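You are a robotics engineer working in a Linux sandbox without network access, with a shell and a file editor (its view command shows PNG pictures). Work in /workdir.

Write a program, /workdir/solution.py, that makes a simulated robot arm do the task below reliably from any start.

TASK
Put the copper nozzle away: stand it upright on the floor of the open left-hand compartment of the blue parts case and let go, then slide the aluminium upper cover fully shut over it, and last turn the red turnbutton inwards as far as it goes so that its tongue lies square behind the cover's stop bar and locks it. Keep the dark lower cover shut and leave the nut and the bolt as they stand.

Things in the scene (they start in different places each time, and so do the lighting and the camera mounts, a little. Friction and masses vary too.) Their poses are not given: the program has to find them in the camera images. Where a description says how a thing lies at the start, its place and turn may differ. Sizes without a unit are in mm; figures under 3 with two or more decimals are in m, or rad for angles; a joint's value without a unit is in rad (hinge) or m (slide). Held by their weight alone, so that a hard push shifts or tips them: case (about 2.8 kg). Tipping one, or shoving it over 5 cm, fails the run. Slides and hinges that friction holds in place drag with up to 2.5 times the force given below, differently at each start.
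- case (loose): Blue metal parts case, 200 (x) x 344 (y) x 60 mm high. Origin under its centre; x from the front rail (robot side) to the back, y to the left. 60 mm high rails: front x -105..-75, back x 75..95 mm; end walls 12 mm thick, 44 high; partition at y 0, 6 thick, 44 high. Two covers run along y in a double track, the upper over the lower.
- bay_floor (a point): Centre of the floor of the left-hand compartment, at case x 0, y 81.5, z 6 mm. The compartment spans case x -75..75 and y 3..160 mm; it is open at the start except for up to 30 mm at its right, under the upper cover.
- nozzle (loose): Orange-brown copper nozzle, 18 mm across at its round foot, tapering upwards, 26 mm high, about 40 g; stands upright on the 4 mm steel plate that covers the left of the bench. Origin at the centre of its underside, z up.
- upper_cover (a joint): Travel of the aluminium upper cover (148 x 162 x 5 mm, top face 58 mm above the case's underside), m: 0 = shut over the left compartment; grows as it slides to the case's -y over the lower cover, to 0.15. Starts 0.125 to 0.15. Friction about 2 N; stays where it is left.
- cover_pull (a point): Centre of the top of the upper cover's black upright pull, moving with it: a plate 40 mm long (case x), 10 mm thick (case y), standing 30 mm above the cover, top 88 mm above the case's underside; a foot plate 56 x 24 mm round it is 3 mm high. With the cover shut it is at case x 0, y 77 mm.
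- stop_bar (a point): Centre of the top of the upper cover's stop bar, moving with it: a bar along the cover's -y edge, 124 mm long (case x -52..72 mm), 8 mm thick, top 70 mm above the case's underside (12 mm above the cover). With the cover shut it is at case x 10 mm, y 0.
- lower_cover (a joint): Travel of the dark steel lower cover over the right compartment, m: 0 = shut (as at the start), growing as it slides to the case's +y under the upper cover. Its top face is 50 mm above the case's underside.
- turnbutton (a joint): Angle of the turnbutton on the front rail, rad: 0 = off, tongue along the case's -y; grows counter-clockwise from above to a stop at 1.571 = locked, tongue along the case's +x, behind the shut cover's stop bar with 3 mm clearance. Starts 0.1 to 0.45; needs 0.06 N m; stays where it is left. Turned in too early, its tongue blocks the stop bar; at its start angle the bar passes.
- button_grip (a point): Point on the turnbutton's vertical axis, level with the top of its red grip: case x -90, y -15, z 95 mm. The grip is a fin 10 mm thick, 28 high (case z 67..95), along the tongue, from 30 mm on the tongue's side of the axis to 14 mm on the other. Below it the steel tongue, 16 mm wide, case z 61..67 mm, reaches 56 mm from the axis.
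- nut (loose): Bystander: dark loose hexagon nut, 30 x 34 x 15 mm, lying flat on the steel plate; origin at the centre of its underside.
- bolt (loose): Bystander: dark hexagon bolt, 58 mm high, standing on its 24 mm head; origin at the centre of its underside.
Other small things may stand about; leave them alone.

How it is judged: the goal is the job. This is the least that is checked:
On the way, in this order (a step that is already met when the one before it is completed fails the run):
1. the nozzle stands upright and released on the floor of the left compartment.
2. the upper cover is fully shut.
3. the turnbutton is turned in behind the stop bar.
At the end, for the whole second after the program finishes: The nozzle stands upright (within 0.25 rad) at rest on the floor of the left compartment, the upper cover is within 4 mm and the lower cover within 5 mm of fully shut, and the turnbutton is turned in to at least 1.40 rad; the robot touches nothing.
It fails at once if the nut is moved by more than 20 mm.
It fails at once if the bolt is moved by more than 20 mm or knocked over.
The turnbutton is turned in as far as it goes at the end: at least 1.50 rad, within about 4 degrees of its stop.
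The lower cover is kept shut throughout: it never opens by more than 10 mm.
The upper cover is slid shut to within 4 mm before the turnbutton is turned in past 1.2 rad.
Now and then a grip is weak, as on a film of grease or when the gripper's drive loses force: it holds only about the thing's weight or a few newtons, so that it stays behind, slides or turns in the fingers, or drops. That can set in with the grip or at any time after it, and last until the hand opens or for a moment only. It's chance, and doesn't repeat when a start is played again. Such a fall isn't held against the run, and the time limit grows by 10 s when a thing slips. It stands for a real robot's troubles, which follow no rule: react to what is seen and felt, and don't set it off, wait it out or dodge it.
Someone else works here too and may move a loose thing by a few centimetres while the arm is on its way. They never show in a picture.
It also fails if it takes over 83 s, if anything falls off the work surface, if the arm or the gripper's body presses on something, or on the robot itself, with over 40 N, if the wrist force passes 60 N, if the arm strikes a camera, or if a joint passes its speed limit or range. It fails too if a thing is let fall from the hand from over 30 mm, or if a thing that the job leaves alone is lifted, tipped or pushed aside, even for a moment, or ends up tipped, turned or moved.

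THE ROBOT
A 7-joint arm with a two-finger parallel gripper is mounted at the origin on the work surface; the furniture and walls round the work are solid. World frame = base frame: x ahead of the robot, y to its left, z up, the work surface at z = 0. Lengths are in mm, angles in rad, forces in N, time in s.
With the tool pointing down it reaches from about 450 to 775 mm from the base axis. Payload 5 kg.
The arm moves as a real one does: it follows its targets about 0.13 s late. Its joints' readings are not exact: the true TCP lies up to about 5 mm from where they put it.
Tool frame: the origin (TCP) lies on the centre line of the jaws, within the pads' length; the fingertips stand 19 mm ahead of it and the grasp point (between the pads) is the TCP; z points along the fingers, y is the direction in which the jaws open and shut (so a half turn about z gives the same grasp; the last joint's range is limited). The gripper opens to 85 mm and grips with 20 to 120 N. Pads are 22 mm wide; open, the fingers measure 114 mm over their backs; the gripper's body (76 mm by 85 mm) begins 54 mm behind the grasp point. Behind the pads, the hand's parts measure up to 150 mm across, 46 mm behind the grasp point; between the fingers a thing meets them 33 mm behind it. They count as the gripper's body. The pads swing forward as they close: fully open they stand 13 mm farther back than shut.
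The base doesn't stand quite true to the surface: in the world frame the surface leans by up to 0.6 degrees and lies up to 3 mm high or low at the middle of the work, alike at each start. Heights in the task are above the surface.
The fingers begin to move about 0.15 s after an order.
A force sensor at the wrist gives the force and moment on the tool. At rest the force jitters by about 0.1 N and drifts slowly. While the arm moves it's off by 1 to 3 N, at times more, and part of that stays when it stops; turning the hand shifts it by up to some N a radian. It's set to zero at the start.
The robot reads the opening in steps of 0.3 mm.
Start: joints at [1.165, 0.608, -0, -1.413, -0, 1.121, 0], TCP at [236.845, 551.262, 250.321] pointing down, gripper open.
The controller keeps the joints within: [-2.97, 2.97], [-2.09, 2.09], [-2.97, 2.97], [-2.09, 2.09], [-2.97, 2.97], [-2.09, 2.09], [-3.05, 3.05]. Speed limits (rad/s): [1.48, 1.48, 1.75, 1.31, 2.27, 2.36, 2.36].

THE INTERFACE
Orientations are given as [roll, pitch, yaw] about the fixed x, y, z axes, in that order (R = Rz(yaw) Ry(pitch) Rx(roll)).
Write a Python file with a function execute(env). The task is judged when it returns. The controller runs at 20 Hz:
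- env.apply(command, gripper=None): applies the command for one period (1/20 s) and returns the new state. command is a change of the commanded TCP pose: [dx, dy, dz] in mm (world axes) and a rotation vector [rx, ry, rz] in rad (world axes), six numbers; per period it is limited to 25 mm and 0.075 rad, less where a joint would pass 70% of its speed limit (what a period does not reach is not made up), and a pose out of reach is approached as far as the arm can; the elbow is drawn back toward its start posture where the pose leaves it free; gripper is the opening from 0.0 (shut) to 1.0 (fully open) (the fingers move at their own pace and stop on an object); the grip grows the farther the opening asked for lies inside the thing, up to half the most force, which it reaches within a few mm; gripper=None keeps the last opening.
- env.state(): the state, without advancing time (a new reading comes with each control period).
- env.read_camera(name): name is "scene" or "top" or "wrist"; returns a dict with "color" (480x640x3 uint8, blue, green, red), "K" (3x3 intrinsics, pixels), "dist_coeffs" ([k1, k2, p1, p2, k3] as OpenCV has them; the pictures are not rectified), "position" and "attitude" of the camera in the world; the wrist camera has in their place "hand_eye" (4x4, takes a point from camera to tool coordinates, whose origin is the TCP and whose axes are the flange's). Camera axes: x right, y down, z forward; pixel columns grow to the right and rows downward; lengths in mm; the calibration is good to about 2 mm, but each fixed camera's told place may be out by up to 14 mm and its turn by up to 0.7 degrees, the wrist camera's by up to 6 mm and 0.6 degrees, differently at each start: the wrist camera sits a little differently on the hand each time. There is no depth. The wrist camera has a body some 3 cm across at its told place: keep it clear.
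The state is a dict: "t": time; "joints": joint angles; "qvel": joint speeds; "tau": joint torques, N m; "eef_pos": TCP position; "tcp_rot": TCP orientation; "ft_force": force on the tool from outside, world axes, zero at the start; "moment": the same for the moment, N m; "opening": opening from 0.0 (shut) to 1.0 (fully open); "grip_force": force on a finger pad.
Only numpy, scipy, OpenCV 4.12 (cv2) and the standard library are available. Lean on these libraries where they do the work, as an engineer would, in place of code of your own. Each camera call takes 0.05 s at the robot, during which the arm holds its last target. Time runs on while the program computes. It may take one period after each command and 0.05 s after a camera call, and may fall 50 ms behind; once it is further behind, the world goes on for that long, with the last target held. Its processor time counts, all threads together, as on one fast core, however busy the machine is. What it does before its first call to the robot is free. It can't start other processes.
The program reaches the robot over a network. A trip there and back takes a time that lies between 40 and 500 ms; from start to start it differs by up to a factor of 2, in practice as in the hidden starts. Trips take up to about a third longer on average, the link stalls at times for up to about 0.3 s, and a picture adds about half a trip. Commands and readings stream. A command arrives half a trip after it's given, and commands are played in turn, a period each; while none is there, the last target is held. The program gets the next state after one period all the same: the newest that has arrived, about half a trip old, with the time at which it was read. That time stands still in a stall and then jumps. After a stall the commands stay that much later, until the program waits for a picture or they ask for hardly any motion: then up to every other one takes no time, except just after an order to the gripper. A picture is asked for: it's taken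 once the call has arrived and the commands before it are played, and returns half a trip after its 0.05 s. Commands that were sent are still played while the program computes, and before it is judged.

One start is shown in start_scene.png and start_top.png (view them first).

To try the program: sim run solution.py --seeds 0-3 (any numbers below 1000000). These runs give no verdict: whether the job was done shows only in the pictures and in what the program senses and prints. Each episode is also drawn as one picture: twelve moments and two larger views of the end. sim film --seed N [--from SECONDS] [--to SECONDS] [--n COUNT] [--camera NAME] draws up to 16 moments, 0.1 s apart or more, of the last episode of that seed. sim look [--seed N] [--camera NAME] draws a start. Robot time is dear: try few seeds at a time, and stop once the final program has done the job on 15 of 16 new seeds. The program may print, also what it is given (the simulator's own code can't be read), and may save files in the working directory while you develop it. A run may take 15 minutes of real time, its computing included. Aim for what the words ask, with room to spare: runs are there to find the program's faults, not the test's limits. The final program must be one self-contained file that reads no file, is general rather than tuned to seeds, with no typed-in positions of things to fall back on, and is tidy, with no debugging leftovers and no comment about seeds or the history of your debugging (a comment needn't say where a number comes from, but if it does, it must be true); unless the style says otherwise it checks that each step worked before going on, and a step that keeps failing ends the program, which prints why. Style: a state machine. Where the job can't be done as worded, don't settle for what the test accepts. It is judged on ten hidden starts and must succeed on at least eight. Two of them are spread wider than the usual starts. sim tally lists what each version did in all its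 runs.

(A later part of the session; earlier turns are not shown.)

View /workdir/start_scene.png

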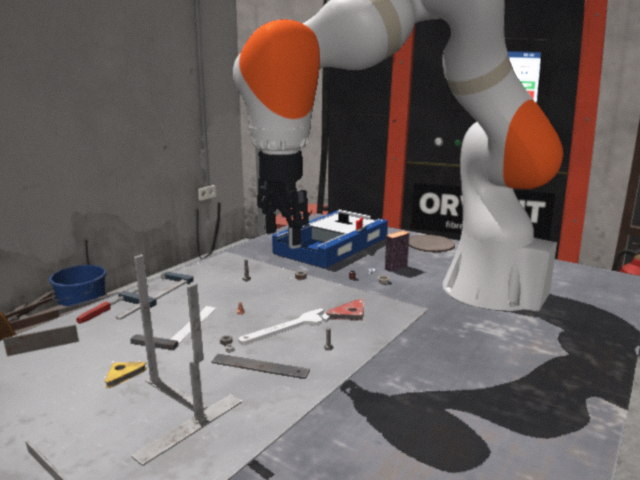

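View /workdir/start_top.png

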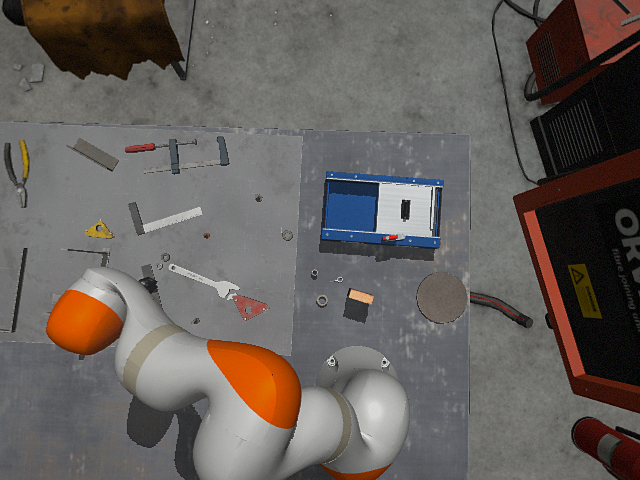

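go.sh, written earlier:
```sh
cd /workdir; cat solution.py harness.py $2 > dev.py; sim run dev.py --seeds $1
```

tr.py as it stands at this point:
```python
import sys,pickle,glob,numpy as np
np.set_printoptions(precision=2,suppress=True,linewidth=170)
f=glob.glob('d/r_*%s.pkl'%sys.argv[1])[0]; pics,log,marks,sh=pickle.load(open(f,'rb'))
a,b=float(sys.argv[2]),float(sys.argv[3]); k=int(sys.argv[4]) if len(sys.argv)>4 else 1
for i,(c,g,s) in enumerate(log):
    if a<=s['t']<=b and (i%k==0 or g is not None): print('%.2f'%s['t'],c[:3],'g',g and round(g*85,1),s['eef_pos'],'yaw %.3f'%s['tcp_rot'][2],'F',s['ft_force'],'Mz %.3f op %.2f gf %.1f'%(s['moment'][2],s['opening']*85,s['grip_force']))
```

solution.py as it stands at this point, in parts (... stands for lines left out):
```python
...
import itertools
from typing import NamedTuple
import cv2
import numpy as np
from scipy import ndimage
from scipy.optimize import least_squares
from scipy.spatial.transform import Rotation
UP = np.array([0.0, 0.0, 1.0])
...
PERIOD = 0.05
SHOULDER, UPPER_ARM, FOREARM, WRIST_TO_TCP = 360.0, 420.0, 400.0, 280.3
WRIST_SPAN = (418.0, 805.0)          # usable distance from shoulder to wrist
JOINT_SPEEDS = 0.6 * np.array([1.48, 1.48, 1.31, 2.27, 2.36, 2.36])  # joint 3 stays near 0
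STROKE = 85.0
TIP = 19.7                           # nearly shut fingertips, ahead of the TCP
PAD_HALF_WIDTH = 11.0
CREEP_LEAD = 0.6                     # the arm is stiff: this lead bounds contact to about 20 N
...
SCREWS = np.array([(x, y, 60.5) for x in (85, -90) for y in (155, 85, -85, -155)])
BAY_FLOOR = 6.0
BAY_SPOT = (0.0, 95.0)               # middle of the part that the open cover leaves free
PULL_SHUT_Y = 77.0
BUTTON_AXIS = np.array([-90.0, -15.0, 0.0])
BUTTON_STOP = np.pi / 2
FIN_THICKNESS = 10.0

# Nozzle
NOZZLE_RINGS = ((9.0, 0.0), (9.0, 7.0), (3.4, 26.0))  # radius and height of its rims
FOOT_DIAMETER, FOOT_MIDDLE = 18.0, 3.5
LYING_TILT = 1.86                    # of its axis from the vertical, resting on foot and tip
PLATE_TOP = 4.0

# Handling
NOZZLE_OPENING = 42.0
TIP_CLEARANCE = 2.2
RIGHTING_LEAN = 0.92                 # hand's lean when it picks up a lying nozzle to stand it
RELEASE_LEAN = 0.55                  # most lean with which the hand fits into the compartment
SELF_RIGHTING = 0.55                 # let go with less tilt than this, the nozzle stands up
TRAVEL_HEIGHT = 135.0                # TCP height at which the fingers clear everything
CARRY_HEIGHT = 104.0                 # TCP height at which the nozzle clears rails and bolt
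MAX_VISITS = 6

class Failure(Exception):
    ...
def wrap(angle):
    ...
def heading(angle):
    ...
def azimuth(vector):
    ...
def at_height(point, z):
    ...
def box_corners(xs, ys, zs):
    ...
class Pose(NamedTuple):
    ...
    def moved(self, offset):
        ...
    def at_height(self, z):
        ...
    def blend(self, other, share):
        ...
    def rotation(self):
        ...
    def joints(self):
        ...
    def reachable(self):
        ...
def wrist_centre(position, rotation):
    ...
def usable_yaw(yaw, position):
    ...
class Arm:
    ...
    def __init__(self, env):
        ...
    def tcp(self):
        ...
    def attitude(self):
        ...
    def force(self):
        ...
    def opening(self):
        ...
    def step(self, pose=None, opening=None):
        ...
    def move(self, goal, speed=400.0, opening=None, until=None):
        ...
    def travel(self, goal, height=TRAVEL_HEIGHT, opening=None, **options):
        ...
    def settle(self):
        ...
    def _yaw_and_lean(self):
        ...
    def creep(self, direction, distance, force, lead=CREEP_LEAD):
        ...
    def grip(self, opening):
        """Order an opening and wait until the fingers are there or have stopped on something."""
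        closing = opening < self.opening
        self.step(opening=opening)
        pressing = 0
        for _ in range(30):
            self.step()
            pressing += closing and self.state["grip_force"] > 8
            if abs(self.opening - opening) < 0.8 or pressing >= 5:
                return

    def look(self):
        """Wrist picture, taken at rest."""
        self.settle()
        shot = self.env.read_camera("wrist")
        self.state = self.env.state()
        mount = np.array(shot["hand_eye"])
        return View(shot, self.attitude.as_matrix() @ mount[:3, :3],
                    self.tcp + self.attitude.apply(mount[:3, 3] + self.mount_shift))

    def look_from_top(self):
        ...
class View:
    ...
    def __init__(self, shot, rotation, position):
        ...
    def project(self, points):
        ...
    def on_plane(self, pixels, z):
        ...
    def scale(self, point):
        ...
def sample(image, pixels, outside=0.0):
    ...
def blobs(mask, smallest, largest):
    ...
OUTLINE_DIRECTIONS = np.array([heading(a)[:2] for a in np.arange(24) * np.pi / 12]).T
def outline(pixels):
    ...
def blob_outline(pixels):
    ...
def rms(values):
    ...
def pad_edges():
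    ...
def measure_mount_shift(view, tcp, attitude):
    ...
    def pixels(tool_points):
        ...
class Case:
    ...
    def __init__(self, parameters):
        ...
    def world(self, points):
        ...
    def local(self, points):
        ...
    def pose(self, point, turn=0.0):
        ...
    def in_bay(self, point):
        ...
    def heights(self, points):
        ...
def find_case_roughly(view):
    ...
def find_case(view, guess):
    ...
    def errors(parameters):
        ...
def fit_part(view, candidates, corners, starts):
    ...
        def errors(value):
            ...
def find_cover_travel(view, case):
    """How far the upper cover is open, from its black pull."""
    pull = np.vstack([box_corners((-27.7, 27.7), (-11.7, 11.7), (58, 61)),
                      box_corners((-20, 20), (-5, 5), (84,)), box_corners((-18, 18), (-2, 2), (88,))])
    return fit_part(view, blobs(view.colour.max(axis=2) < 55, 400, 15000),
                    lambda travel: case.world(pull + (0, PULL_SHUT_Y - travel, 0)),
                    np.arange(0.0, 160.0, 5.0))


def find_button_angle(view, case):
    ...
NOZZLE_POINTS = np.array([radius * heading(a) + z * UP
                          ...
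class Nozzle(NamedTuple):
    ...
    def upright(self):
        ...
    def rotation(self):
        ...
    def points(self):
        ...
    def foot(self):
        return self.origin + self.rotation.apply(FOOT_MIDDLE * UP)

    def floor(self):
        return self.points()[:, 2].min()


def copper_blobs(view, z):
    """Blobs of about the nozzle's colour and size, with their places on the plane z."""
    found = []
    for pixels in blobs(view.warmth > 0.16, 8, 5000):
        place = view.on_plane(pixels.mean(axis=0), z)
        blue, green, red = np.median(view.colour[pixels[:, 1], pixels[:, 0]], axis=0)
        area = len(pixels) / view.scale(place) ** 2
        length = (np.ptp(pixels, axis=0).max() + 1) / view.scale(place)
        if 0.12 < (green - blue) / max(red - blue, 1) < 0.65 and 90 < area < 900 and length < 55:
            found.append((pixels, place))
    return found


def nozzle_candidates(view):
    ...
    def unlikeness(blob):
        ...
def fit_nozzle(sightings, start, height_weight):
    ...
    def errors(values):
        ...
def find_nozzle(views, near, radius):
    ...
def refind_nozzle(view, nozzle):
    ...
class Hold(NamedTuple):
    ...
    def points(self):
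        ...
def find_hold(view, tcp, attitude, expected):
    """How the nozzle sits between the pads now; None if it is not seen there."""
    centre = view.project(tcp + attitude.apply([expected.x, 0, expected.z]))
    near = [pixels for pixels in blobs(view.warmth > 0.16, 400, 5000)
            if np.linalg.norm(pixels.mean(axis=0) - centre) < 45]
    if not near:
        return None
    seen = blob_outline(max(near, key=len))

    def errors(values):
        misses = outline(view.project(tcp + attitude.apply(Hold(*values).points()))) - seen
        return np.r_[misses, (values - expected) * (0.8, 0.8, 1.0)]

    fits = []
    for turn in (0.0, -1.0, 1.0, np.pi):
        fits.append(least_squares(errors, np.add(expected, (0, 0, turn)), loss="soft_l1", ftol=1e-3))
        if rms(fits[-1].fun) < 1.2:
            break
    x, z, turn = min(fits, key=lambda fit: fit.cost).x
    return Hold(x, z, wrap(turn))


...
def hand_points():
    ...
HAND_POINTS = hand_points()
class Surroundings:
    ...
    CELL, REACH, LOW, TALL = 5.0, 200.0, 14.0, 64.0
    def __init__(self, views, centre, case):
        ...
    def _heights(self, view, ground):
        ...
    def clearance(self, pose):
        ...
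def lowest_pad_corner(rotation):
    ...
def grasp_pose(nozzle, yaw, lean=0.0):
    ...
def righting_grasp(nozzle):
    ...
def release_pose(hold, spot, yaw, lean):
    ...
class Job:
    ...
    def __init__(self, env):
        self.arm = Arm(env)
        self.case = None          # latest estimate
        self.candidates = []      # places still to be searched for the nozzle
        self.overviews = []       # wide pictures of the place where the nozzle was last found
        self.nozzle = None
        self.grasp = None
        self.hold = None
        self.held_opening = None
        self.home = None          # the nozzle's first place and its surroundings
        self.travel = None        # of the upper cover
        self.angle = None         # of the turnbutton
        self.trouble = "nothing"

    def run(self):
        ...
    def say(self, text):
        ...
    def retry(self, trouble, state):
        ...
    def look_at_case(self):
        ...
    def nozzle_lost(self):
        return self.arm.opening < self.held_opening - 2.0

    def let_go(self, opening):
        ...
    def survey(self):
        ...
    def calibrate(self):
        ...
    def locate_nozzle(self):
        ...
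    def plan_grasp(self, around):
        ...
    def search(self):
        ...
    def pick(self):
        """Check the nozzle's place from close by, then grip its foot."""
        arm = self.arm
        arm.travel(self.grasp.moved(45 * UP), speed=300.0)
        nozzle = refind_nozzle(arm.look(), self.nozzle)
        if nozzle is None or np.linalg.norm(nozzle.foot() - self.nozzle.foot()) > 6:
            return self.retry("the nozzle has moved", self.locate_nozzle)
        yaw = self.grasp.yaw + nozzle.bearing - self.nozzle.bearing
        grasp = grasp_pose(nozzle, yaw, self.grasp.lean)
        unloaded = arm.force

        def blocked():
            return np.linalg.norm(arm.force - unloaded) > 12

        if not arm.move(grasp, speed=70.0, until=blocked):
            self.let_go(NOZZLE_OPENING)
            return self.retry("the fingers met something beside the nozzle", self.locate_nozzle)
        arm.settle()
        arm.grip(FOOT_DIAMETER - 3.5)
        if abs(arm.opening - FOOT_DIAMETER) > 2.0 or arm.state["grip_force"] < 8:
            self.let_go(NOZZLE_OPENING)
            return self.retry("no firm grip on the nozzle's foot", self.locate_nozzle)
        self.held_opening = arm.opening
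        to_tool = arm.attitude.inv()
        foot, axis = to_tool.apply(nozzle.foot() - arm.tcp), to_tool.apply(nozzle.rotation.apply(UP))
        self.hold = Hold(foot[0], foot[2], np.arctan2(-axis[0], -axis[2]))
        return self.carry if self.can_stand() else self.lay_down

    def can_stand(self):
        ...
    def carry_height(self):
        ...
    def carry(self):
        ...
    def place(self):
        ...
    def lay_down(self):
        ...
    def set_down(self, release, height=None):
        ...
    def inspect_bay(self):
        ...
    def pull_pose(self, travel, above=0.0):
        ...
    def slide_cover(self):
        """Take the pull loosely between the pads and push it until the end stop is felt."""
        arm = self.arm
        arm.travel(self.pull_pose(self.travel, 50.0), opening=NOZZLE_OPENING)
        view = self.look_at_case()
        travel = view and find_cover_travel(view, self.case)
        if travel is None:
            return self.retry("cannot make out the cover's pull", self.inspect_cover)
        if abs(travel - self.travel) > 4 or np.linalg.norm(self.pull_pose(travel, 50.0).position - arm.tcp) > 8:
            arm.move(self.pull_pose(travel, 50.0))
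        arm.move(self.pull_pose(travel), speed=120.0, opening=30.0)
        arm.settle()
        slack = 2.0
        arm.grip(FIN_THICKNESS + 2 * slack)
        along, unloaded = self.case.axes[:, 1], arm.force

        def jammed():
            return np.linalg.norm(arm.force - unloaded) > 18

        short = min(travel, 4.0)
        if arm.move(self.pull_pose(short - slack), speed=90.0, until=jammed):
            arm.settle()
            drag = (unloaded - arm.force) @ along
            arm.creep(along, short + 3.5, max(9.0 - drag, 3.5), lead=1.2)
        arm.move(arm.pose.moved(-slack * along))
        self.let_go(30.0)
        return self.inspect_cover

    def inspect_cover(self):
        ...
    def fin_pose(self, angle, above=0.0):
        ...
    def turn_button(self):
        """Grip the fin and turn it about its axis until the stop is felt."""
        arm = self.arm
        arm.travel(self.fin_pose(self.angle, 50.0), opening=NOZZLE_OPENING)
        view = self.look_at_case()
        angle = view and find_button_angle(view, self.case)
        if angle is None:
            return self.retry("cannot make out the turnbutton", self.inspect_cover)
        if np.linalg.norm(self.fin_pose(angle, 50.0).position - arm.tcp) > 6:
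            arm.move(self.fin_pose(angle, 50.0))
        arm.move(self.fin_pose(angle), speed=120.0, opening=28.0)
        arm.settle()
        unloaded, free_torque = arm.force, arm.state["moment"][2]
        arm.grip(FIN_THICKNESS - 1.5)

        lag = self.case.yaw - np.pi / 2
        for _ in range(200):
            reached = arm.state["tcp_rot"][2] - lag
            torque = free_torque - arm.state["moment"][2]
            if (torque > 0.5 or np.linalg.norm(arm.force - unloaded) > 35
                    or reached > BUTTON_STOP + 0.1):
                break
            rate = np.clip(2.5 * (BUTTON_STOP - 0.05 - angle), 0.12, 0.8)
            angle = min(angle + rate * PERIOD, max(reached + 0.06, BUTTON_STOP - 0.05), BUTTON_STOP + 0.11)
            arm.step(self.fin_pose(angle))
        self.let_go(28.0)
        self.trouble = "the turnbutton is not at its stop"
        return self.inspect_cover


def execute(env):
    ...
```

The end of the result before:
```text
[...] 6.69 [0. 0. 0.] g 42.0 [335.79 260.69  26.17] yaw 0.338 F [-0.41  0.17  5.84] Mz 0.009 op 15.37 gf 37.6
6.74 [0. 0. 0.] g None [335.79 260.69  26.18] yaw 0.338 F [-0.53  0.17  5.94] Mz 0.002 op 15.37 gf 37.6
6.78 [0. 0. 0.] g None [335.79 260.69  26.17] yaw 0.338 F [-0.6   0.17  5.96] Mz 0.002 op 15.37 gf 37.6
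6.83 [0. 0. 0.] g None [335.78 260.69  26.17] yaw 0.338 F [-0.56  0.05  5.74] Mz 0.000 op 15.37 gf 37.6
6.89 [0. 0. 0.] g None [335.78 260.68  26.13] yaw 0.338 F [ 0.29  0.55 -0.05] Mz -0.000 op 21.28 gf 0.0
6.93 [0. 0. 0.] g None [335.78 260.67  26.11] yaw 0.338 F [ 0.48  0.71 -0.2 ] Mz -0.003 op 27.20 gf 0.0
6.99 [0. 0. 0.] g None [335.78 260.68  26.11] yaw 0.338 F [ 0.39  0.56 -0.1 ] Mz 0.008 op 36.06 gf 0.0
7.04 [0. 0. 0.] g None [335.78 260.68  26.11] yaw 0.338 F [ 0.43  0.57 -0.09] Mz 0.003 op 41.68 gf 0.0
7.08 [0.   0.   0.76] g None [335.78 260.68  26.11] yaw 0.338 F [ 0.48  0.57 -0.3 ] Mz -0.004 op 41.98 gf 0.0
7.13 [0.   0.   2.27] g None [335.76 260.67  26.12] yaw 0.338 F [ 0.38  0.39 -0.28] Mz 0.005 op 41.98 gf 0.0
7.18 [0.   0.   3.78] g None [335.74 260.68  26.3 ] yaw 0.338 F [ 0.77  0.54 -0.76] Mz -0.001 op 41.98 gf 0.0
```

```bash
cd /workdir; python3 - <<'E'
s=open('solution.py').read()
s=s.replace("FOOT_DIAMETER, FOOT_MIDDLE = 18.0, 3.5","FOOT_MIDDLE = 3.5")
s=s.replace("NOZZLE_OPENING = 42.0\n","NOZZLE_OPENING = 42.0\nNOZZLE_GRIP = 14.5                   # opening that presses on the foot with about 35 N\n")
s=s.replace("arm.grip(FOOT_DIAMETER - 3.5)","arm.grip(NOZZLE_GRIP)")
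s=s.replace('if abs(arm.opening - FOOT_DIAMETER) > 2.0 or arm.state["grip_force"] < 8:','if arm.opening > NOZZLE_GRIP + 5 or arm.state["grip_force"] < 10:')
s=s.replace("        self.held_opening = arm.opening\n","").replace("        self.held_opening = None\n","")
s=s.replace("return self.arm.opening < self.held_opening - 2.0",'return self.arm.state["grip_force"] < 1.0 and self.arm.opening < NOZZLE_GRIP + 0.5')
a=s.index("        closing = opening <"); b=s.index("    def look(self)")
s=s[:a]+'''        before = self.opening
        self.step(opening=opening)
        time, last, resting = self.state["t"], before, 0
        for _ in range(40):
            self.step()
            if self.state["t"] > time:
                started = abs(self.opening - before) > 1.0
                resting = resting + 1 if started and abs(self.opening - last) < 0.4 else 0
                time, last = self.state["t"], self.opening
            if resting >= 2:
                return

'''+s[b:]
open('solution.py','w').write(s)
E
time ./go.sh 3-4
```

```text
seed 3: ran (28.08 s, 0.18 s of it while the program computed)
  peaks (forces smoothed over 0.04 s; joint_speed as a share of its limit): {'wrist_N': 13.75, 'joint_speed': 0.56}; upsets: ['nozzle was moved 25 mm at 0.8 s']
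  printed:
    d/r_9216204073.pkl
    [  0.0 s] survey
    [  0.0 s] calibrate
    [  0.3 s] locate_nozzle
    [  2.7 s] pick
    [  7.0 s] carry
    [ 10.1 s] place
    [ 14.4 s] inspect_bay
    [ 15.7 s] slide_cover
    [ 23.2 s] inspect_cover
    [ 24.2 s]   cannot make out the pull and the turnbutton
    [ 24.2 s] inspect_cover
    [ 24.8 s]   cannot make out the pull and the turnbutton
    [ 24.8 s] inspect_cover
    [ 25.3 s]   cannot make out the pull and the turnbutton
    [ 25.3 s] inspect_cover
    [ 25.8 s]   cannot make out the pull and the turnbutton
    [ 25.8 s] inspect_cover
    [ 26.2 s]   cannot make out the pull and the turnbutton
    [ 26.2 s] inspect_cover
    [ 26.7 s]   cannot make out the pull and the turnbutton
    [ 26.7 s] giving up: 'inspect_cover' keeps failing; last trouble: cannot make out the pull and the turnbutton
seed 4: ran (30.42 s, 0.13 s of it while the program computed)
  peaks (forces smoothed over 0.04 s; joint_speed as a share of its limit): {'wrist_N': 12.73, 'joint_speed': 0.52}
  printed:
    d/r_9216204094.pkl
    [  0.0 s] survey
    [  0.0 s] calibrate
    [  0.3 s] locate_nozzle
    [  3.2 s] pick
    [  6.4 s] carry
    [  8.9 s] place
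    [ 12.8 s] inspect_bay
    [ 13.8 s]   the nozzle does not stand in the compartment
    [ 13.8 s] locate_nozzle
    [ 15.7 s] inspect_bay
    [ 16.9 s]   the nozzle does not stand in the compartment
    [ 16.9 s] locate_nozzle
    [ 18.8 s] inspect_bay
    [ 20.0 s]   the nozzle does not stand in the compartment
    [ 20.0 s] locate_nozzle
    [ 21.8 s] inspect_bay
    [ 23.0 s]   the nozzle does not stand in the compartment
    [ 23.0 s] locate_nozzle
    [ 24.8 s] inspect_bay
    [ 26.0 s]   the nozzle does not stand in the compartment
    [ 26.0 s] locate_nozzle
    [ 28.0 s] inspect_bay
    [ 29.1 s]   the nozzle does not stand in the compartment
    [ 29.1 s] giving up: 'locate_nozzle' keeps failing; last trouble: the nozzle does not stand in the compartment
seed 3 drawn, picture: /workdir/pics/film_11_3.png
seed 4 drawn, picture: /workdir/pics/film_11_4.png
2 run

real	1m52.834s
user	0m0.051s
sys	0m0.015s
```

```bash
cd /workdir; cat > sh.py <<'E'
import sys,pickle,glob,numpy as np,cv2
ims=[]
for a in sys.argv[1:]:
    n,*idx=a.split(':')
    pics,log,marks,sh=pickle.load(open(glob.glob('d/r_*%s.pkl'%n)[0],'rb'))
    for i in (eval('['+idx[0]+']') if idx else range(len(pics))):
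        if i>=len(pics): continue
        im=pics[i][1]['color'].copy(); cv2.putText(im,'%s #%d t=%.1f'%(n,i,pics[i][2]['t']),(5,20),0,.7,(0,255,255),2); ims.append(im)
while len(ims)%3: ims.append(ims[0]*0)
cv2.imwrite('m.png',np.vstack([np.hstack(ims[i:i+3]) for i in range(0,len(ims),3)]))
E
python3 sh.py 4073:2,3,4,5,6,7,8 4094:4,5,6,7,8; python3 tr.py 4073 11 13.2 2;python3 tr.py 4073 17.5 22.6 2
```

View /workdir/m.png

```text
11.05 [ 0.    0.   -2.13] g None [547.47  72.34  49.28] yaw 0.023 F [-0.41 -0.29 -1.51] Mz -0.002 op 15.08 gf 33.2
11.08 [0. 0. 0.] g None [547.44  72.34  45.55] yaw 0.023 F [ 0.23  0.15 -2.58] Mz -0.005 op 15.08 gf 33.2
11.24 [0. 0. 0.] g None [547.35  72.32  35.91] yaw 0.023 F [-0.47 -0.37 -1.52] Mz -0.007 op 15.08 gf 33.2
11.34 [0. 0. 0.] g None [547.42  72.31  34.74] yaw 0.023 F [-0.05 -0.52 -1.28] Mz 0.001 op 15.08 gf 33.2
11.44 [ 0.   0.  -0.2] g None [547.46  72.32  34.51] yaw 0.023 F [-0.2  -0.44 -1.29] Mz -0.005 op 15.08 gf 33.2
11.55 [ 0.   0.  -0.2] g None [547.48  72.32  34.45] yaw 0.023 F [-0.23 -0.54 -1.2 ] Mz -0.003 op 15.08 gf 33.2
11.65 [ 0.    0.   -0.06] g None [547.5   72.32  34.26] yaw 0.023 F [-0.18 -0.39 -1.06] Mz -0.011 op 15.08 gf 33.2
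11.74 [ 0.    0.   -0.14] g None [547.5   72.33  33.97] yaw 0.023 F [-0.22 -0.21 -1.27] Mz -0.004 op 15.08 gf 33.2
11.84 [ 0.    0.   -0.16] g None [547.49  72.31  33.72] yaw 0.023 F [-0.28 -0.33 -1.36] Mz -0.008 op 15.08 gf 33.2
11.95 [ 0.    0.   -0.14] g None [547.49  72.32  33.44] yaw 0.023 F [ 0.11 -0.32 -1.29] Mz -0.004 op 15.08 gf 33.2
12.05 [ 0.    0.   -0.14] g None [547.48  72.31  33.17] yaw 0.023 F [-0.21 -0.49 -1.26] Mz 0.013 op 15.08 gf 33.2
12.15 [ 0.    0.   -0.12] g None [547.49  72.31  32.91] yaw 0.023 F [-0.11 -0.42 -1.02] Mz -0.000 op 15.08 gf 33.2
12.24 [ 0.    0.   -0.13] g None [547.48  72.32  32.66] yaw 0.023 F [-0.05 -0.45 -0.94] Mz -0.004 op 15.08 gf 33.2
12.35 [ 0.    0.   -0.15] g None [547.48  72.32  32.37] yaw 0.023 F [ 0.06 -0.38 -0.94] Mz 0.005 op 15.08 gf 33.2
12.44 [ 0.    0.   -0.11] g None [547.49  72.32  32.14] yaw 0.023 F [-0.04 -0.54 -0.89] Mz -0.003 op 15.08 gf 33.2
12.55 [ 0.    0.   -0.16] g None [547.48  72.32  31.85] yaw 0.023 F [-0.26 -0.49 -0.89] Mz -0.007 op 15.08 gf 33.2
12.65 [ 0.   0.  -0.1] g None [547.49  72.32  31.6 ] yaw 0.023 F [-0.04 -0.45 -1.1 ] Mz -0.005 op 15.08 gf 33.2
12.74 [ 0.    0.   -0.11] g None [547.49  72.32  31.34] yaw 0.023 F [-0.25 -0.43 -1.08] Mz -0.004 op 15.08 gf 33.2
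12.85 [ 0.    0.   -0.14] g None [547.48  72.33  31.06] yaw 0.023 F [-0.22 -0.49 -0.99] Mz -0.006 op 15.08 gf 33.2
12.95 [ 0.    0.   -0.09] g None [547.52  72.32  30.88] yaw 0.023 F [-1.07 -0.38  5.03] Mz -0.001 op 15.08 gf 33.8
13.05 [0.  0.  0.2] g None [547.61  72.34  30.76] yaw 0.023 F [-2.39 -0.52 11.93] Mz -0.005 op 15.08 gf 34.5
13.10 [0. 0. 0.] g 42.0 [547.65  72.34  30.73] yaw 0.023 F [-2.84 -0.56 14.03] Mz -0.010 op 15.08 gf 34.7
13.15 [0. 0. 0.] g None [547.64  72.34  30.8 ] yaw 0.023 F [-1.91 -0.49  9.45] Mz 0.001 op 15.08 gf 34.3
17.57 [0. 0. 0.] g None [551.66 -87.26  92.82] yaw 0.023 F [ 0.06 -0.25 -0.89] Mz 0.003 op 29.86 gf 0.0
17.68 [0. 0. 0.] g None [551.71 -87.27  92.24] yaw 0.023 F [ 0.24 -0.69 -0.34] Mz -0.001 op 29.86 gf 0.0
17.72 [0. 0. 0.] g 14.0 [551.72 -87.28  92.19] yaw 0.023 F [ 0.03 -0.31 -0.4 ] Mz 0.001 op 29.86 gf 0.0
17.77 [0. 0. 0.] g None [551.73 -87.28  92.14] yaw 0.023 F [ 0.27 -0.33 -0.36] Mz -0.002 op 29.86 gf 0.0
17.87 [0. 0. 0.] g None [551.73 -87.27  92.12] yaw 0.023 F [ 0.17 -0.4  -0.41] Mz -0.003 op 29.86 gf 0.0
17.98 [0. 0. 0.] g None [551.74 -87.29  92.13] yaw 0.023 F [ 0.35 -0.21 -0.3 ] Mz 0.006 op 15.67 gf 0.0
18.07 [0. 0. 0.] g None [551.74 -87.29  92.12] yaw 0.023 F [ 0.3  -0.32 -0.23] Mz -0.005 op 13.89 gf 0.0
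18.18 [-0.01  0.28  0.  ] g None [551.74 -87.29  92.12] yaw 0.023 F [ 0.32 -0.17 -0.44] Mz -0.001 op 13.89 gf 0.0
18.27 [-0.03  1.4   0.01] g None [551.74 -87.18  92.12] yaw 0.023 F [ 0.38 -0.47 -0.31] Mz 0.010 op 13.89 gf 0.0
18.37 [-0.06  2.52  0.01] g None [551.71 -86.11  92.12] yaw 0.023 F [ 0.32 -0.8  -0.24] Mz -0.004 op 13.89 gf 0.0
18.47 [-0.08  3.65  0.02] g None [551.64 -83.22  92.14] yaw 0.023 F [-0.04 -3.57 -1.47] Mz 0.012 op 13.89 gf 1.3
18.57 [-0.1   4.49  0.02] g None [551.52 -78.08  92.14] yaw 0.023 F [ 0.6  -3.44 -1.98] Mz 0.006 op 13.89 gf 1.3
18.68 [-0.1   4.49  0.02] g None [551.32 -70.06  92.14] yaw 0.023 F [-0.07 -3.12 -3.32] Mz 0.013 op 13.89 gf 1.3
18.77 [-0.1   4.49  0.02] g None [551.11 -61.43  92.18] yaw 0.023 F [ 0.02 -3.41 -3.38] Mz 0.004 op 13.89 gf 1.3
18.87 [-0.1   4.49  0.02] g None [550.92 -53.32  92.22] yaw 0.023 F [-0.72 -2.73 -2.63] Mz 0.017 op 13.89 gf 1.3
18.97 [-0.1   4.49  0.02] g None [550.71 -44.87  92.25] yaw 0.023 F [-0.31 -2.82 -2.59] Mz 0.002 op 13.89 gf 1.3
19.07 [-0.1   4.49  0.02] g None [550.5  -36.06  92.29] yaw 0.023 F [ 0.24 -3.46 -2.92] Mz -0.016 op 13.89 gf 1.3
19.18 [-0.1   4.49  0.02] g None [550.27 -26.37  92.34] yaw 0.023 F [-0.33 -3.78 -3.05] Mz -0.005 op 13.89 gf 1.3
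19.27 [-0.1   4.49  0.02] g None [550.05 -17.4   92.37] yaw 0.023 F [-0.5  -3.56 -2.53] Mz -0.009 op 13.89 gf 1.3
19.38 [-0.1   4.49  0.02] g None [549.84  -8.43  92.42] yaw 0.023 F [-0.62 -3.86 -2.87] Mz -0.001 op 13.89 gf 1.3
19.47 [-0.1   4.49  0.02] g None [549.65  -0.21  92.45] yaw 0.023 F [-0.28 -3.24 -3.41] Mz -0.002 op 13.89 gf 1.3
19.57 [-0.1   4.49  0.02] g None [549.43   8.76  92.49] yaw 0.023 F [-0.07 -2.76 -2.73] Mz 0.010 op 13.89 gf 1.3
19.68 [-0.1   4.49  0.02] g None [549.17  18.48  92.53] yaw 0.023 F [-0.39 -2.73 -2.37] Mz -0.008 op 13.89 gf 1.3
19.77 [-0.08  3.65  0.02] g None [548.96  27.45  92.57] yaw 0.023 F [-0.47 -4.26 -2.37] Mz -0.012 op 13.89 gf 1.3
19.87 [-0.06  2.52  0.01] g None [548.78  35.33  92.61] yaw 0.023 F [-0.25 -2.66 -2.41] Mz -0.006 op 13.89 gf 1.3
19.98 [-0.03  1.4   0.01] g None [548.6   42.99  92.65] yaw 0.023 F [-1.04 -2.5  -2.02] Mz -0.012 op 13.89 gf 1.2
20.07 [-0.01  0.28  0.  ] g None [548.49  47.87  92.67] yaw 0.023 F [-0.73 -2.18 -3.17] Mz -0.015 op 13.89 gf 1.2
20.18 [0. 0. 0.] g None [548.43  50.55  92.69] yaw 0.023 F [-0.59 -2.67 -2.87] Mz -0.007 op 13.89 gf 1.2
20.27 [0. 0. 0.] g None [548.4   51.38  92.7 ] yaw 0.023 F [-0.93 -3.19 -2.78] Mz -0.011 op 13.89 gf 1.2
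20.37 [0. 0. 0.] g None [548.41  51.59  92.7 ] yaw 0.023 F [-0.97 -3.05 -2.61] Mz -0.009 op 13.89 gf 1.2
20.47 [0. 0. 0.] g None [548.4   51.62  92.7 ] yaw 0.023 F [-0.95 -2.95 -2.82] Mz -0.001 op 13.89 gf 1.2
20.57 [-0.01  0.4   0.  ] g None [548.41  51.64  92.7 ] yaw 0.023 F [-0.97 -3.18 -2.79] Mz -0.005 op 13.89 gf 1.2
20.67 [-0.    0.11  0.  ] g None [548.39  51.95  92.7 ] yaw 0.023 F [-1.02 -3.27 -2.62] Mz -0.000 op 13.89 gf 1.2
20.77 [-0.01  0.37  0.  ] g None [548.38  52.6   92.71] yaw 0.023 F [-1.08 -3.08 -2.68] Mz -0.005 op 13.89 gf 1.2
20.88 [-0.    0.21  0.  ] g None [548.37  53.12  92.71] yaw 0.023 F [-0.58 -2.77 -2.57] Mz -0.003 op 13.89 gf 1.2
20.98 [-0.01  0.27  0.  ] g None [548.35  53.68  92.7 ] yaw 0.023 F [-0.46 -2.72 -2.87] Mz 0.001 op 13.89 gf 1.2
21.07 [-0.01  0.27  0.  ] g None [548.34  54.22  92.71] yaw 0.023 F [-0.67 -2.87 -2.7 ] Mz -0.006 op 13.89 gf 1.2
21.17 [-0.01  0.22  0.  ] g None [548.33  54.73  92.71] yaw 0.023 F [-0.57 -3.   -2.58] Mz 0.000 op 13.89 gf 1.2
21.27 [-0.01  0.3   0.  ] g None [548.31  55.31  92.71] yaw 0.023 F [-0.59 -3.03 -2.65] Mz -0.001 op 13.89 gf 1.2
21.38 [-0.   0.2  0. ] g None [548.3   55.84  92.71] yaw 0.023 F [-0.53 -3.27 -2.59] Mz -0.007 op 13.89 gf 1.2
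21.48 [-0.01  0.27  0.  ] g None [548.29  56.38  92.72] yaw 0.023 F [-0.42 -2.87 -2.48] Mz -0.004 op 13.89 gf 1.2
21.57 [-0.    0.21  0.  ] g None [548.27  56.88  92.72] yaw 0.023 F [-0.44 -5.63 -2.34] Mz -0.006 op 13.89 gf 2.4
21.67 [-0.    0.18  0.  ] g None [548.29  57.27  92.73] yaw 0.023 F [-0.1  -4.93 -2.74] Mz -0.003 op 13.89 gf 2.2
21.77 [-0.01  0.3   0.  ] g None [548.29  57.81  92.73] yaw 0.023 F [ 0.1 -4.8 -2.7] Mz 0.010 op 13.89 gf 2.2
21.88 [-0.    0.11  0.  ] g None [548.28  58.26  92.74] yaw 0.023 F [ 0.39 -4.82 -2.8 ] Mz 0.004 op 13.89 gf 2.2
21.97 [0. 0. 0.] g None [548.27  58.69  92.72] yaw 0.023 F [ 0.15 -4.56 -2.88] Mz 0.022 op 13.89 gf 2.1
22.07 [0. 0. 0.] g None [548.26  58.91  92.73] yaw 0.023 F [ 0.24 -4.58 -3.13] Mz 0.004 op 13.89 gf 2.1
22.18 [ 0.   -0.11 -0.  ] g None [548.26  58.96  92.72] yaw 0.023 F [ 0.21 -4.83 -3.  ] Mz 0.015 op 13.89 gf 2.2
22.27 [ 0.01 -0.56 -0.  ] g None [548.26  58.91  92.73] yaw 0.023 F [ 0.14 -4.41 -3.22] Mz 0.002 op 13.89 gf 1.9
22.37 [ 0.01 -0.33 -0.  ] g None [548.31  58.73  92.76] yaw 0.023 F [ 0.15 -0.14 -0.38] Mz 0.002 op 13.89 gf 0.0
22.48 [0. 0. 0.] g 30.0 [548.38  57.98  92.81] yaw 0.023 F [-0.25 -0.42 -0.35] Mz -0.016 op 13.89 gf 0.0
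22.57 [0. 0. 0.] g None [548.39  57.49  92.82] yaw 0.023 F [-0.13 -0.51 -0.2 ] Mz 0.001 op 13.89 gf 0.0
```

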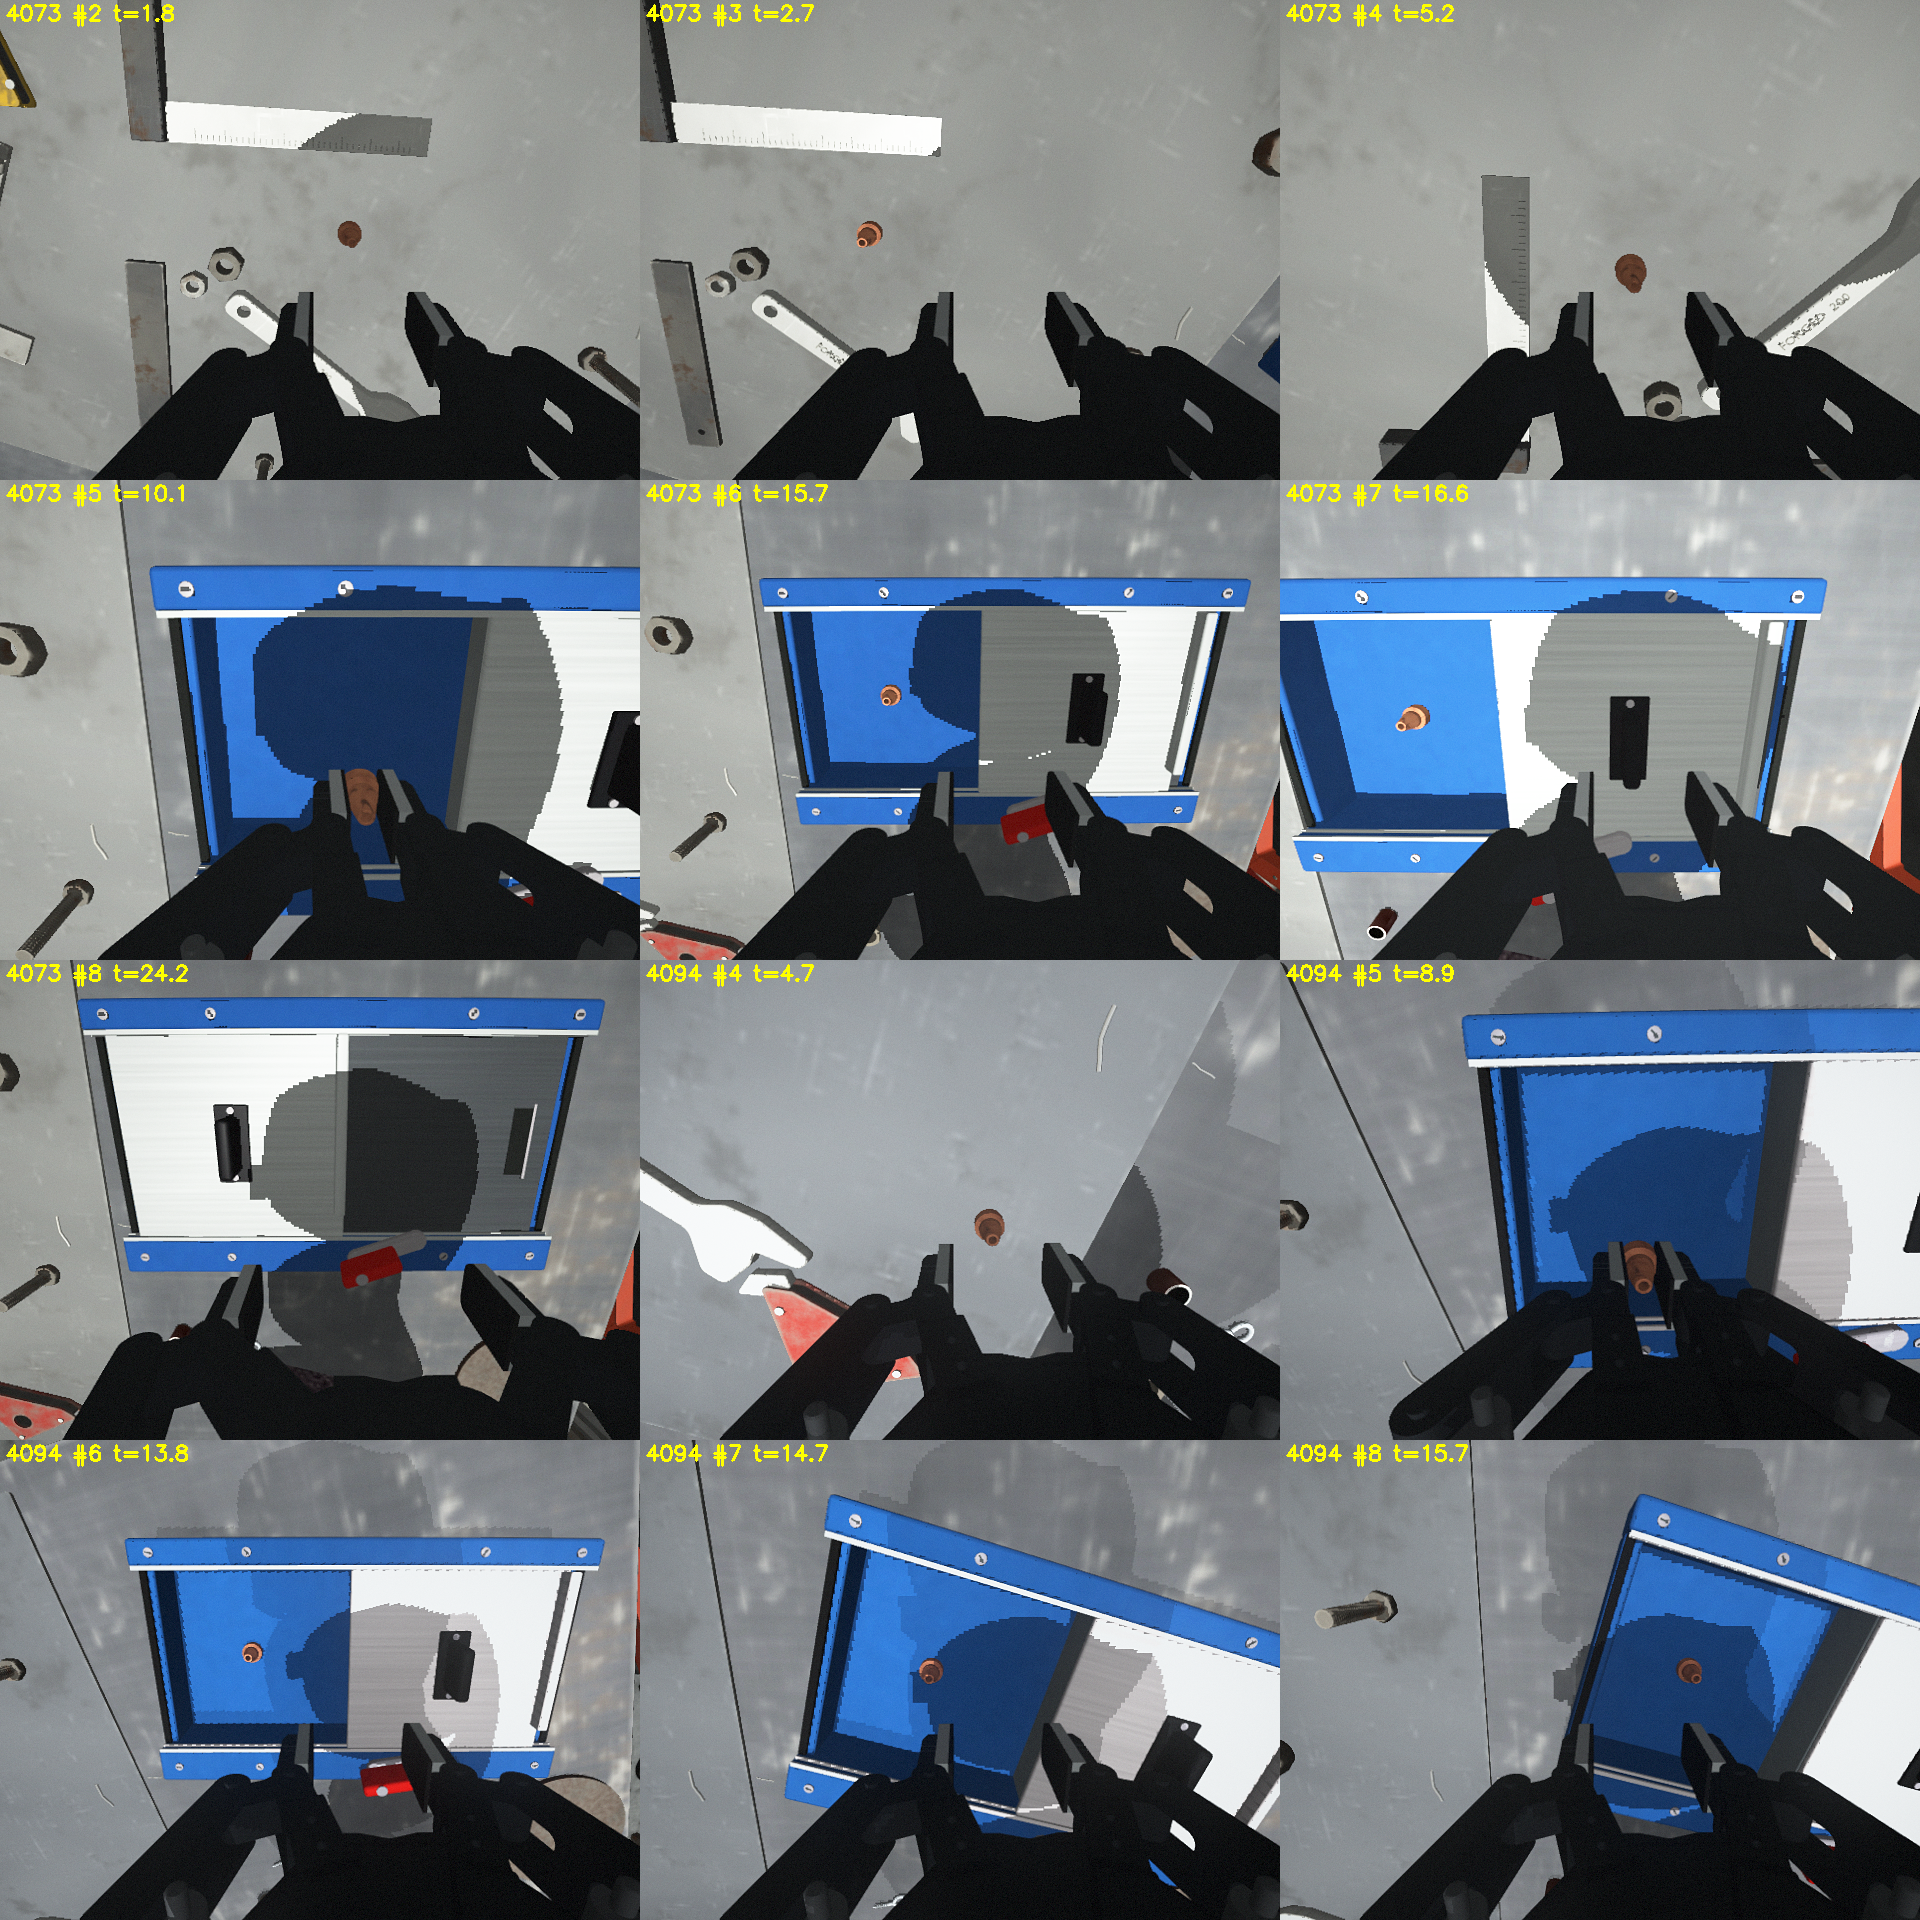

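```bash
cd /workdir; python3 - <<'E'
s=open('solution.py').read()
s=s.replace("""    return fit_part(view, blobs(view.colour.max(axis=2) < 55, 400, 15000),
                    lambda""","""    brightness = view.colour.max(axis=2)
    dark = [pixels for level in (50, 70, 90, 120) for pixels in blobs(brightness < level, 400, 15000)
            if abs(case.local(view.on_plane(pixels.mean(axis=0), case.origin[2] + 70))[0]) < 20]
    return fit_part(view, dark, lambda""").replace("""PULL_SHUT_Y - travel, 0)),
                    np.arange""","""PULL_SHUT_Y - travel, 0)),
                    np.arange""")
s=s.replace('''def copper_blobs(view, z):''','''def copper_mask(view):
    """Warm-coloured pixels, grown to where the colour is halfway to the background's."""
    core, window = (view.warmth > 0.16).astype(np.uint8), np.ones((5, 5))
    chroma = view.colour[..., 2] - view.colour[..., 0]
    halfway = (cv2.dilate(chroma, window) + cv2.erode(chroma, window)) / 2
    return core | (cv2.dilate(core, np.ones((3, 3))) & (chroma > halfway))


def copper_blobs(view, z):''')
s=s.replace("blobs(view.warmth > 0.16,","blobs(copper_mask(view),")
open('solution.py','w').write(s)
E
cat > rp.py <<'E'
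import sys,pickle,glob,time
from solution import *
np.set_printoptions(precision=2,suppress=True,linewidth=170)
def load(n):
    pics,log,marks,sh=pickle.load(open(glob.glob('d/r_*%s.pkl'%n)[0],'rb')); V=[]
    for name,c,s in pics:
        if name=='top': v=View(c,Rotation.from_euler('xyz',c['attitude']).as_matrix(),c['position'])
        else:
            A=Rotation.from_euler('xyz',s['tcp_rot']); H=c['hand_eye']; v=View(c,A.as_matrix()@H[:3,:3],s['eef_pos']+A.apply(H[:3,3]+sh)); v.A=A
        v.s=s; v.name=name; V.append(v)
    return V,log,marks,sh
def err(vs,n):
    return round(fit_nozzle([(v,min(copper_blobs(v,n.foot()[2]),key=lambda b:np.linalg.norm(b[1]-n.foot()))[0]) for v in vs],n,.03)[1],2)
if __name__=='__main__':
  for n in sys.argv[1:]:
    V,log,marks,sh=load(n); case=find_case_roughly(V[0]); cand=nozzle_candidates(V[0]); print(n,sh,case.parameters,cand)
    z=find_nozzle(V[2:4],cand[0],100); print(z,z and err(V[2:4],z))
    for i,v in enumerate(V):
        if i<4: continue
        k=find_case(v,case); case=k or case
        z=find_nozzle([v],at_height(v.s['eef_pos'],15),200)
        print(i,round(v.s['t'],1),k and k.parameters*[1,1,1,100,100,100],k and find_cover_travel(v,k),k and find_button_angle(v,k),z and (case.local(z.origin),round(z.tilt,2),err([v],z)), find_hold(v,v.s['eef_pos'],v.A,Hold(0,18.4,0)) if v.s['grip_force']>5 else '')
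E
python3 rp.py 4073 4094
```

```text
4073 [-0.07  0.01  2.74] [548.21 -39.36   0.     0.02   0.     0.  ] [array([435.35, 468.63,  14.  ])]
Nozzle(origin=array([422.59, 507.25,   6.57]), tilt=0.0, bearing=0.0) 0.38
4 5.2 None None None (array([-113.91,  550.01,    4.04]), 0.0, 0.22) 
5 10.1 [550.26 -22.64   4.25   2.26   0.    -0.  ] None None None Hold(x=np.float64(0.6770577946444786), z=np.float64(17.401522308457245), turn=np.float64(-0.002726467334507543))
6 15.7 [550.47 -22.2    3.39   2.35  -0.51   0.44] 141.07638331549535 None (array([-1.17, 94.98,  5.29]), 0.0, 0.22) 
7 16.6 [550.85 -22.72   3.73   2.31  -0.67   0.5 ] 141.18149262136504 None (array([-1.33, 95.4 ,  4.42]), 0.0, 0.26) 
8 24.2 [550.56 -20.24   3.34   2.4   -0.66   0.4 ] 0.6896473510641059 0.34805380714796924 None 
9 24.8 [550.6  -20.03   3.28   2.39  -0.56   0.4 ] 0.6949507119960185 0.3558326083189361 None 
10 25.3 [550.54 -20.15   3.32   2.39  -0.61   0.33] 0.5785871775112091 0.3518155141187585 None 
11 25.8 [550.58 -20.24   3.28   2.37  -0.62   0.44] 0.7305705236591682 0.35629678337981996 None 
12 26.2 [550.61 -20.31   3.31   2.4   -0.57   0.32] 0.6677629050283534 0.35541263310592536 None 
13 26.7 [550.53 -20.29   3.31   2.38  -0.61   0.3 ] 0.5794092802744131 0.35339126441734864 None 
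4094 [-0.83  0.1  -4.3 ] [524.31 -57.83   0.    -0.27   0.     0.  ] [array([326.59, 262.16,  14.  ])]
Nozzle(origin=array([335.64, 260.67,   4.18]), tilt=0.0, bearing=0.0) 0.38
4 4.7 None None None (array([-266.25,  256.92,    1.96]), 0.0, 0.28) 
5 8.9 [542.51 -60.74   3.47 -24.77  -0.     0.  ] None None (array([-19.42,  90.87,  64.41]), np.float64(1.6), 0.9) Hold(x=np.float64(1.190236173200834), z=np.float64(16.41437989237093), turn=np.float64(-0.007645412859949463))
6 13.8 [542.55 -60.97   3.31 -24.7   -0.56   0.21] 148.1635475935606 None (array([-1.64, 95.87,  1.83]), 0.0, 0.25) 
7 14.7 [542.99 -61.05   3.2  -24.67  -0.52   0.21] None None (array([-0.94, 94.81,  4.8 ]), 0.0, 0.24) 
8 15.7 [543.   -60.7    2.77 -24.76  -0.5    0.23] None None (array([-0.65, 94.56,  5.47]), 0.0, 0.19) 
9 16.9 [542.64 -60.99   3.21 -24.69  -0.71   0.28] 148.15175020162 None (array([-1.41, 95.68,  3.11]), 0.0, 0.23) 
10 17.9 [543.01 -61.06   3.14 -24.67  -0.65   0.23] None None (array([-0.98, 94.89,  4.81]), 0.0, 0.26) 
11 18.8 [543.11 -60.53   2.97 -24.72  -0.5    0.34] None None (array([-0.71, 94.08,  4.44]), 0.0, 0.18) 
12 20.0 [542.55 -60.95   3.19 -24.72  -0.55   0.21] 148.18969618529388 None (array([-1.46, 95.71,  2.78]), 0.0, 0.19) 
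13 20.9 [542.97 -61.08   3.13 -24.68  -0.58   0.23] None None (array([-1.14, 94.91,  4.78]), 0.0, 0.22) 
14 21.8 [542.99 -60.5    2.85 -24.81  -0.41   0.37] None None (array([-0.6 , 94.17,  4.85]), 0.0, 0.18) 
15 23.0 [542.6  -61.03   3.25 -24.7   -0.6    0.29] 148.09957118654924 None (array([-0.76, 95.13,  5.67]), 0.0, 0.13) 
16 23.9 [542.95 -61.01   3.16 -24.7   -0.48   0.26] None None (array([-0.88, 94.86,  4.97]), 0.0, 0.25) 
17 24.8 [542.96 -60.64   2.74 -24.81  -0.39   0.27] None None (array([-0.8 , 94.25,  4.69]), 0.0, 0.18) 
18 26.0 [542.6  -60.92   3.24 -24.7   -0.57   0.29] 148.19485562614673 None (array([-1.18, 95.52,  3.48]), 0.0, 0.19) 
19 27.0 [542.88 -61.04   3.23 -24.69  -0.49   0.25] None None (array([-0.93, 94.84,  4.65]), 0.0, 0.29) 
20 28.0 [543.09 -60.58   2.9  -24.74  -0.54   0.26] None None (array([-0.31, 94.93,  6.66]), 0.0, 0.16) 
21 29.1 [542.6  -61.01   3.25 -24.72  -0.66   0.32] 148.12468358484466 None (array([-0.78, 95.05,  5.66]), 0.0, 0.13)
```

```bash
cd /workdir; python3 - <<'E'
s=open('solution.py').read()
s=s.replace("""        if arm.move(self.pull_pose(short - slack), speed=90.0, until=jammed):""","""        if arm.move(self.pull_pose(short - slack, -0.015 * travel), speed=90.0, until=jammed):""")
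s=s.replace("torque > 0.5","torque > 0.35")
open('solution.py','w').write(s)
E
time ./go.sh 4-7
```

```text
seed 4: ran (49.45 s, 0.23 s of it while the program computed)
  peaks (forces smoothed over 0.04 s; joint_speed as a share of its limit): {'wrist_N': 11.15, 'joint_speed': 0.52}
  printed:
    d/r_9216394789.pkl
    [  0.0 s] survey
    [  0.0 s] calibrate
    [  0.3 s] locate_nozzle
    [  3.2 s] pick
    [  6.3 s] carry
    [  8.8 s] place
    [ 12.7 s] inspect_bay
    [ 13.7 s] slide_cover
    [ 38.3 s] inspect_cover
    [ 39.5 s]   cover 0.2 mm open, turnbutton at 0.16 rad
    [ 39.5 s] turn_button
    [ 47.0 s] inspect_cover
    [ 48.1 s]   cover 0.2 mm open, turnbutton at 1.57 rad
    [ 48.1 s] done: the nozzle is put away, the cover shut and the turnbutton locked
seed 5: ran (43.85 s, 0.28 s of it while the program computed)
  peaks (forces smoothed over 0.04 s; joint_speed as a share of its limit): {'wrist_N': 9.13, 'joint_speed': 0.47}
  printed:
    d/r_9216395359.pkl
    [  0.0 s] survey
    [  0.0 s] calibrate
    [  0.5 s] locate_nozzle
    [  3.5 s] pick
    [  7.1 s] carry
    [  7.5 s]   the nozzle slipped out of the hand
    [  7.5 s] search
    [  9.0 s] locate_nozzle
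    [ 11.1 s] pick
    [ 14.1 s] carry
    [ 17.2 s] place
    [ 21.0 s] inspect_bay
    [ 22.0 s] slide_cover
    [ 32.4 s] inspect_cover
    [ 33.4 s]   cover 0.2 mm open, turnbutton at 0.33 rad
    [ 33.4 s] turn_button
    [ 41.1 s] inspect_cover
    [ 42.4 s]   cover 0.3 mm open, turnbutton at 1.57 rad
    [ 42.4 s] done: the nozzle is put away, the cover shut and the turnbutton locked
seed 6: ran (50.0 s, 0.19 s of it while the program computed)
  peaks (forces smoothed over 0.04 s; joint_speed as a share of its limit): {'wrist_N': 14.54, 'joint_speed': 0.47}
  printed:
    d/r_9216394971.pkl
    [  0.0 s] survey
    [  0.0 s] calibrate
    [  0.3 s] locate_nozzle
    [  3.8 s] pick
    [  6.9 s] carry
    [  9.4 s] place
    [ 13.4 s] inspect_bay
    [ 14.9 s] slide_cover
    [ 39.2 s] inspect_cover
    [ 40.2 s]   cover 0.2 mm open, turnbutton at 0.39 rad
    [ 40.2 s] turn_button
    [ 47.4 s] inspect_cover
    [ 48.6 s]   cover 0.4 mm open, turnbutton at 1.58 rad
    [ 48.6 s] done: the nozzle is put away, the cover shut and the turnbutton locked
seed 7: ran (55.68 s, 0.05 s of it while the program computed)
  peaks (forces smoothed over 0.04 s; joint_speed as a share of its limit): {'wrist_N': 12.98, 'joint_speed': 0.5}
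  printed:
    d/r_9216396186.pkl
    [  0.0 s] survey
    [  0.0 s] calibrate
    [  0.6 s]   the pads do not stand out from the background
    [  0.6 s] calibrate
    [  1.1 s] locate_nozzle
    [  3.9 s] pick
    [  7.1 s] carry
    [  7.5 s]   the nozzle slipped out of the hand
    [  7.5 s] search
    [  8.7 s] locate_nozzle
    [ 10.6 s] pick
    [ 13.9 s] carry
    [ 16.5 s] place
    [ 20.4 s] inspect_bay
    [ 21.4 s] slide_cover
    [ 45.7 s] inspect_cover
    [ 46.7 s]   cover 0.5 mm open, turnbutton at 0.45 rad
    [ 46.7 s] turn_button
    [ 53.4 s] inspect_cover
    [ 54.4 s]   cover 0.4 mm open, turnbutton at 1.57 rad
    [ 54.4 s] done: the nozzle is put away, the cover shut and the turnbutton locked
seed 4 drawn, picture: /workdir/pics/film_15_4.png
seed 5 drawn, picture: /workdir/pics/film_15_5.png
seed 6 drawn, picture: /workdir/pics/film_15_6.png
seed 7 drawn, picture: /workdir/pics/film_15_7.png
4 run

real	3m8.826s
user	0m0.050s
sys	0m0.014s
```

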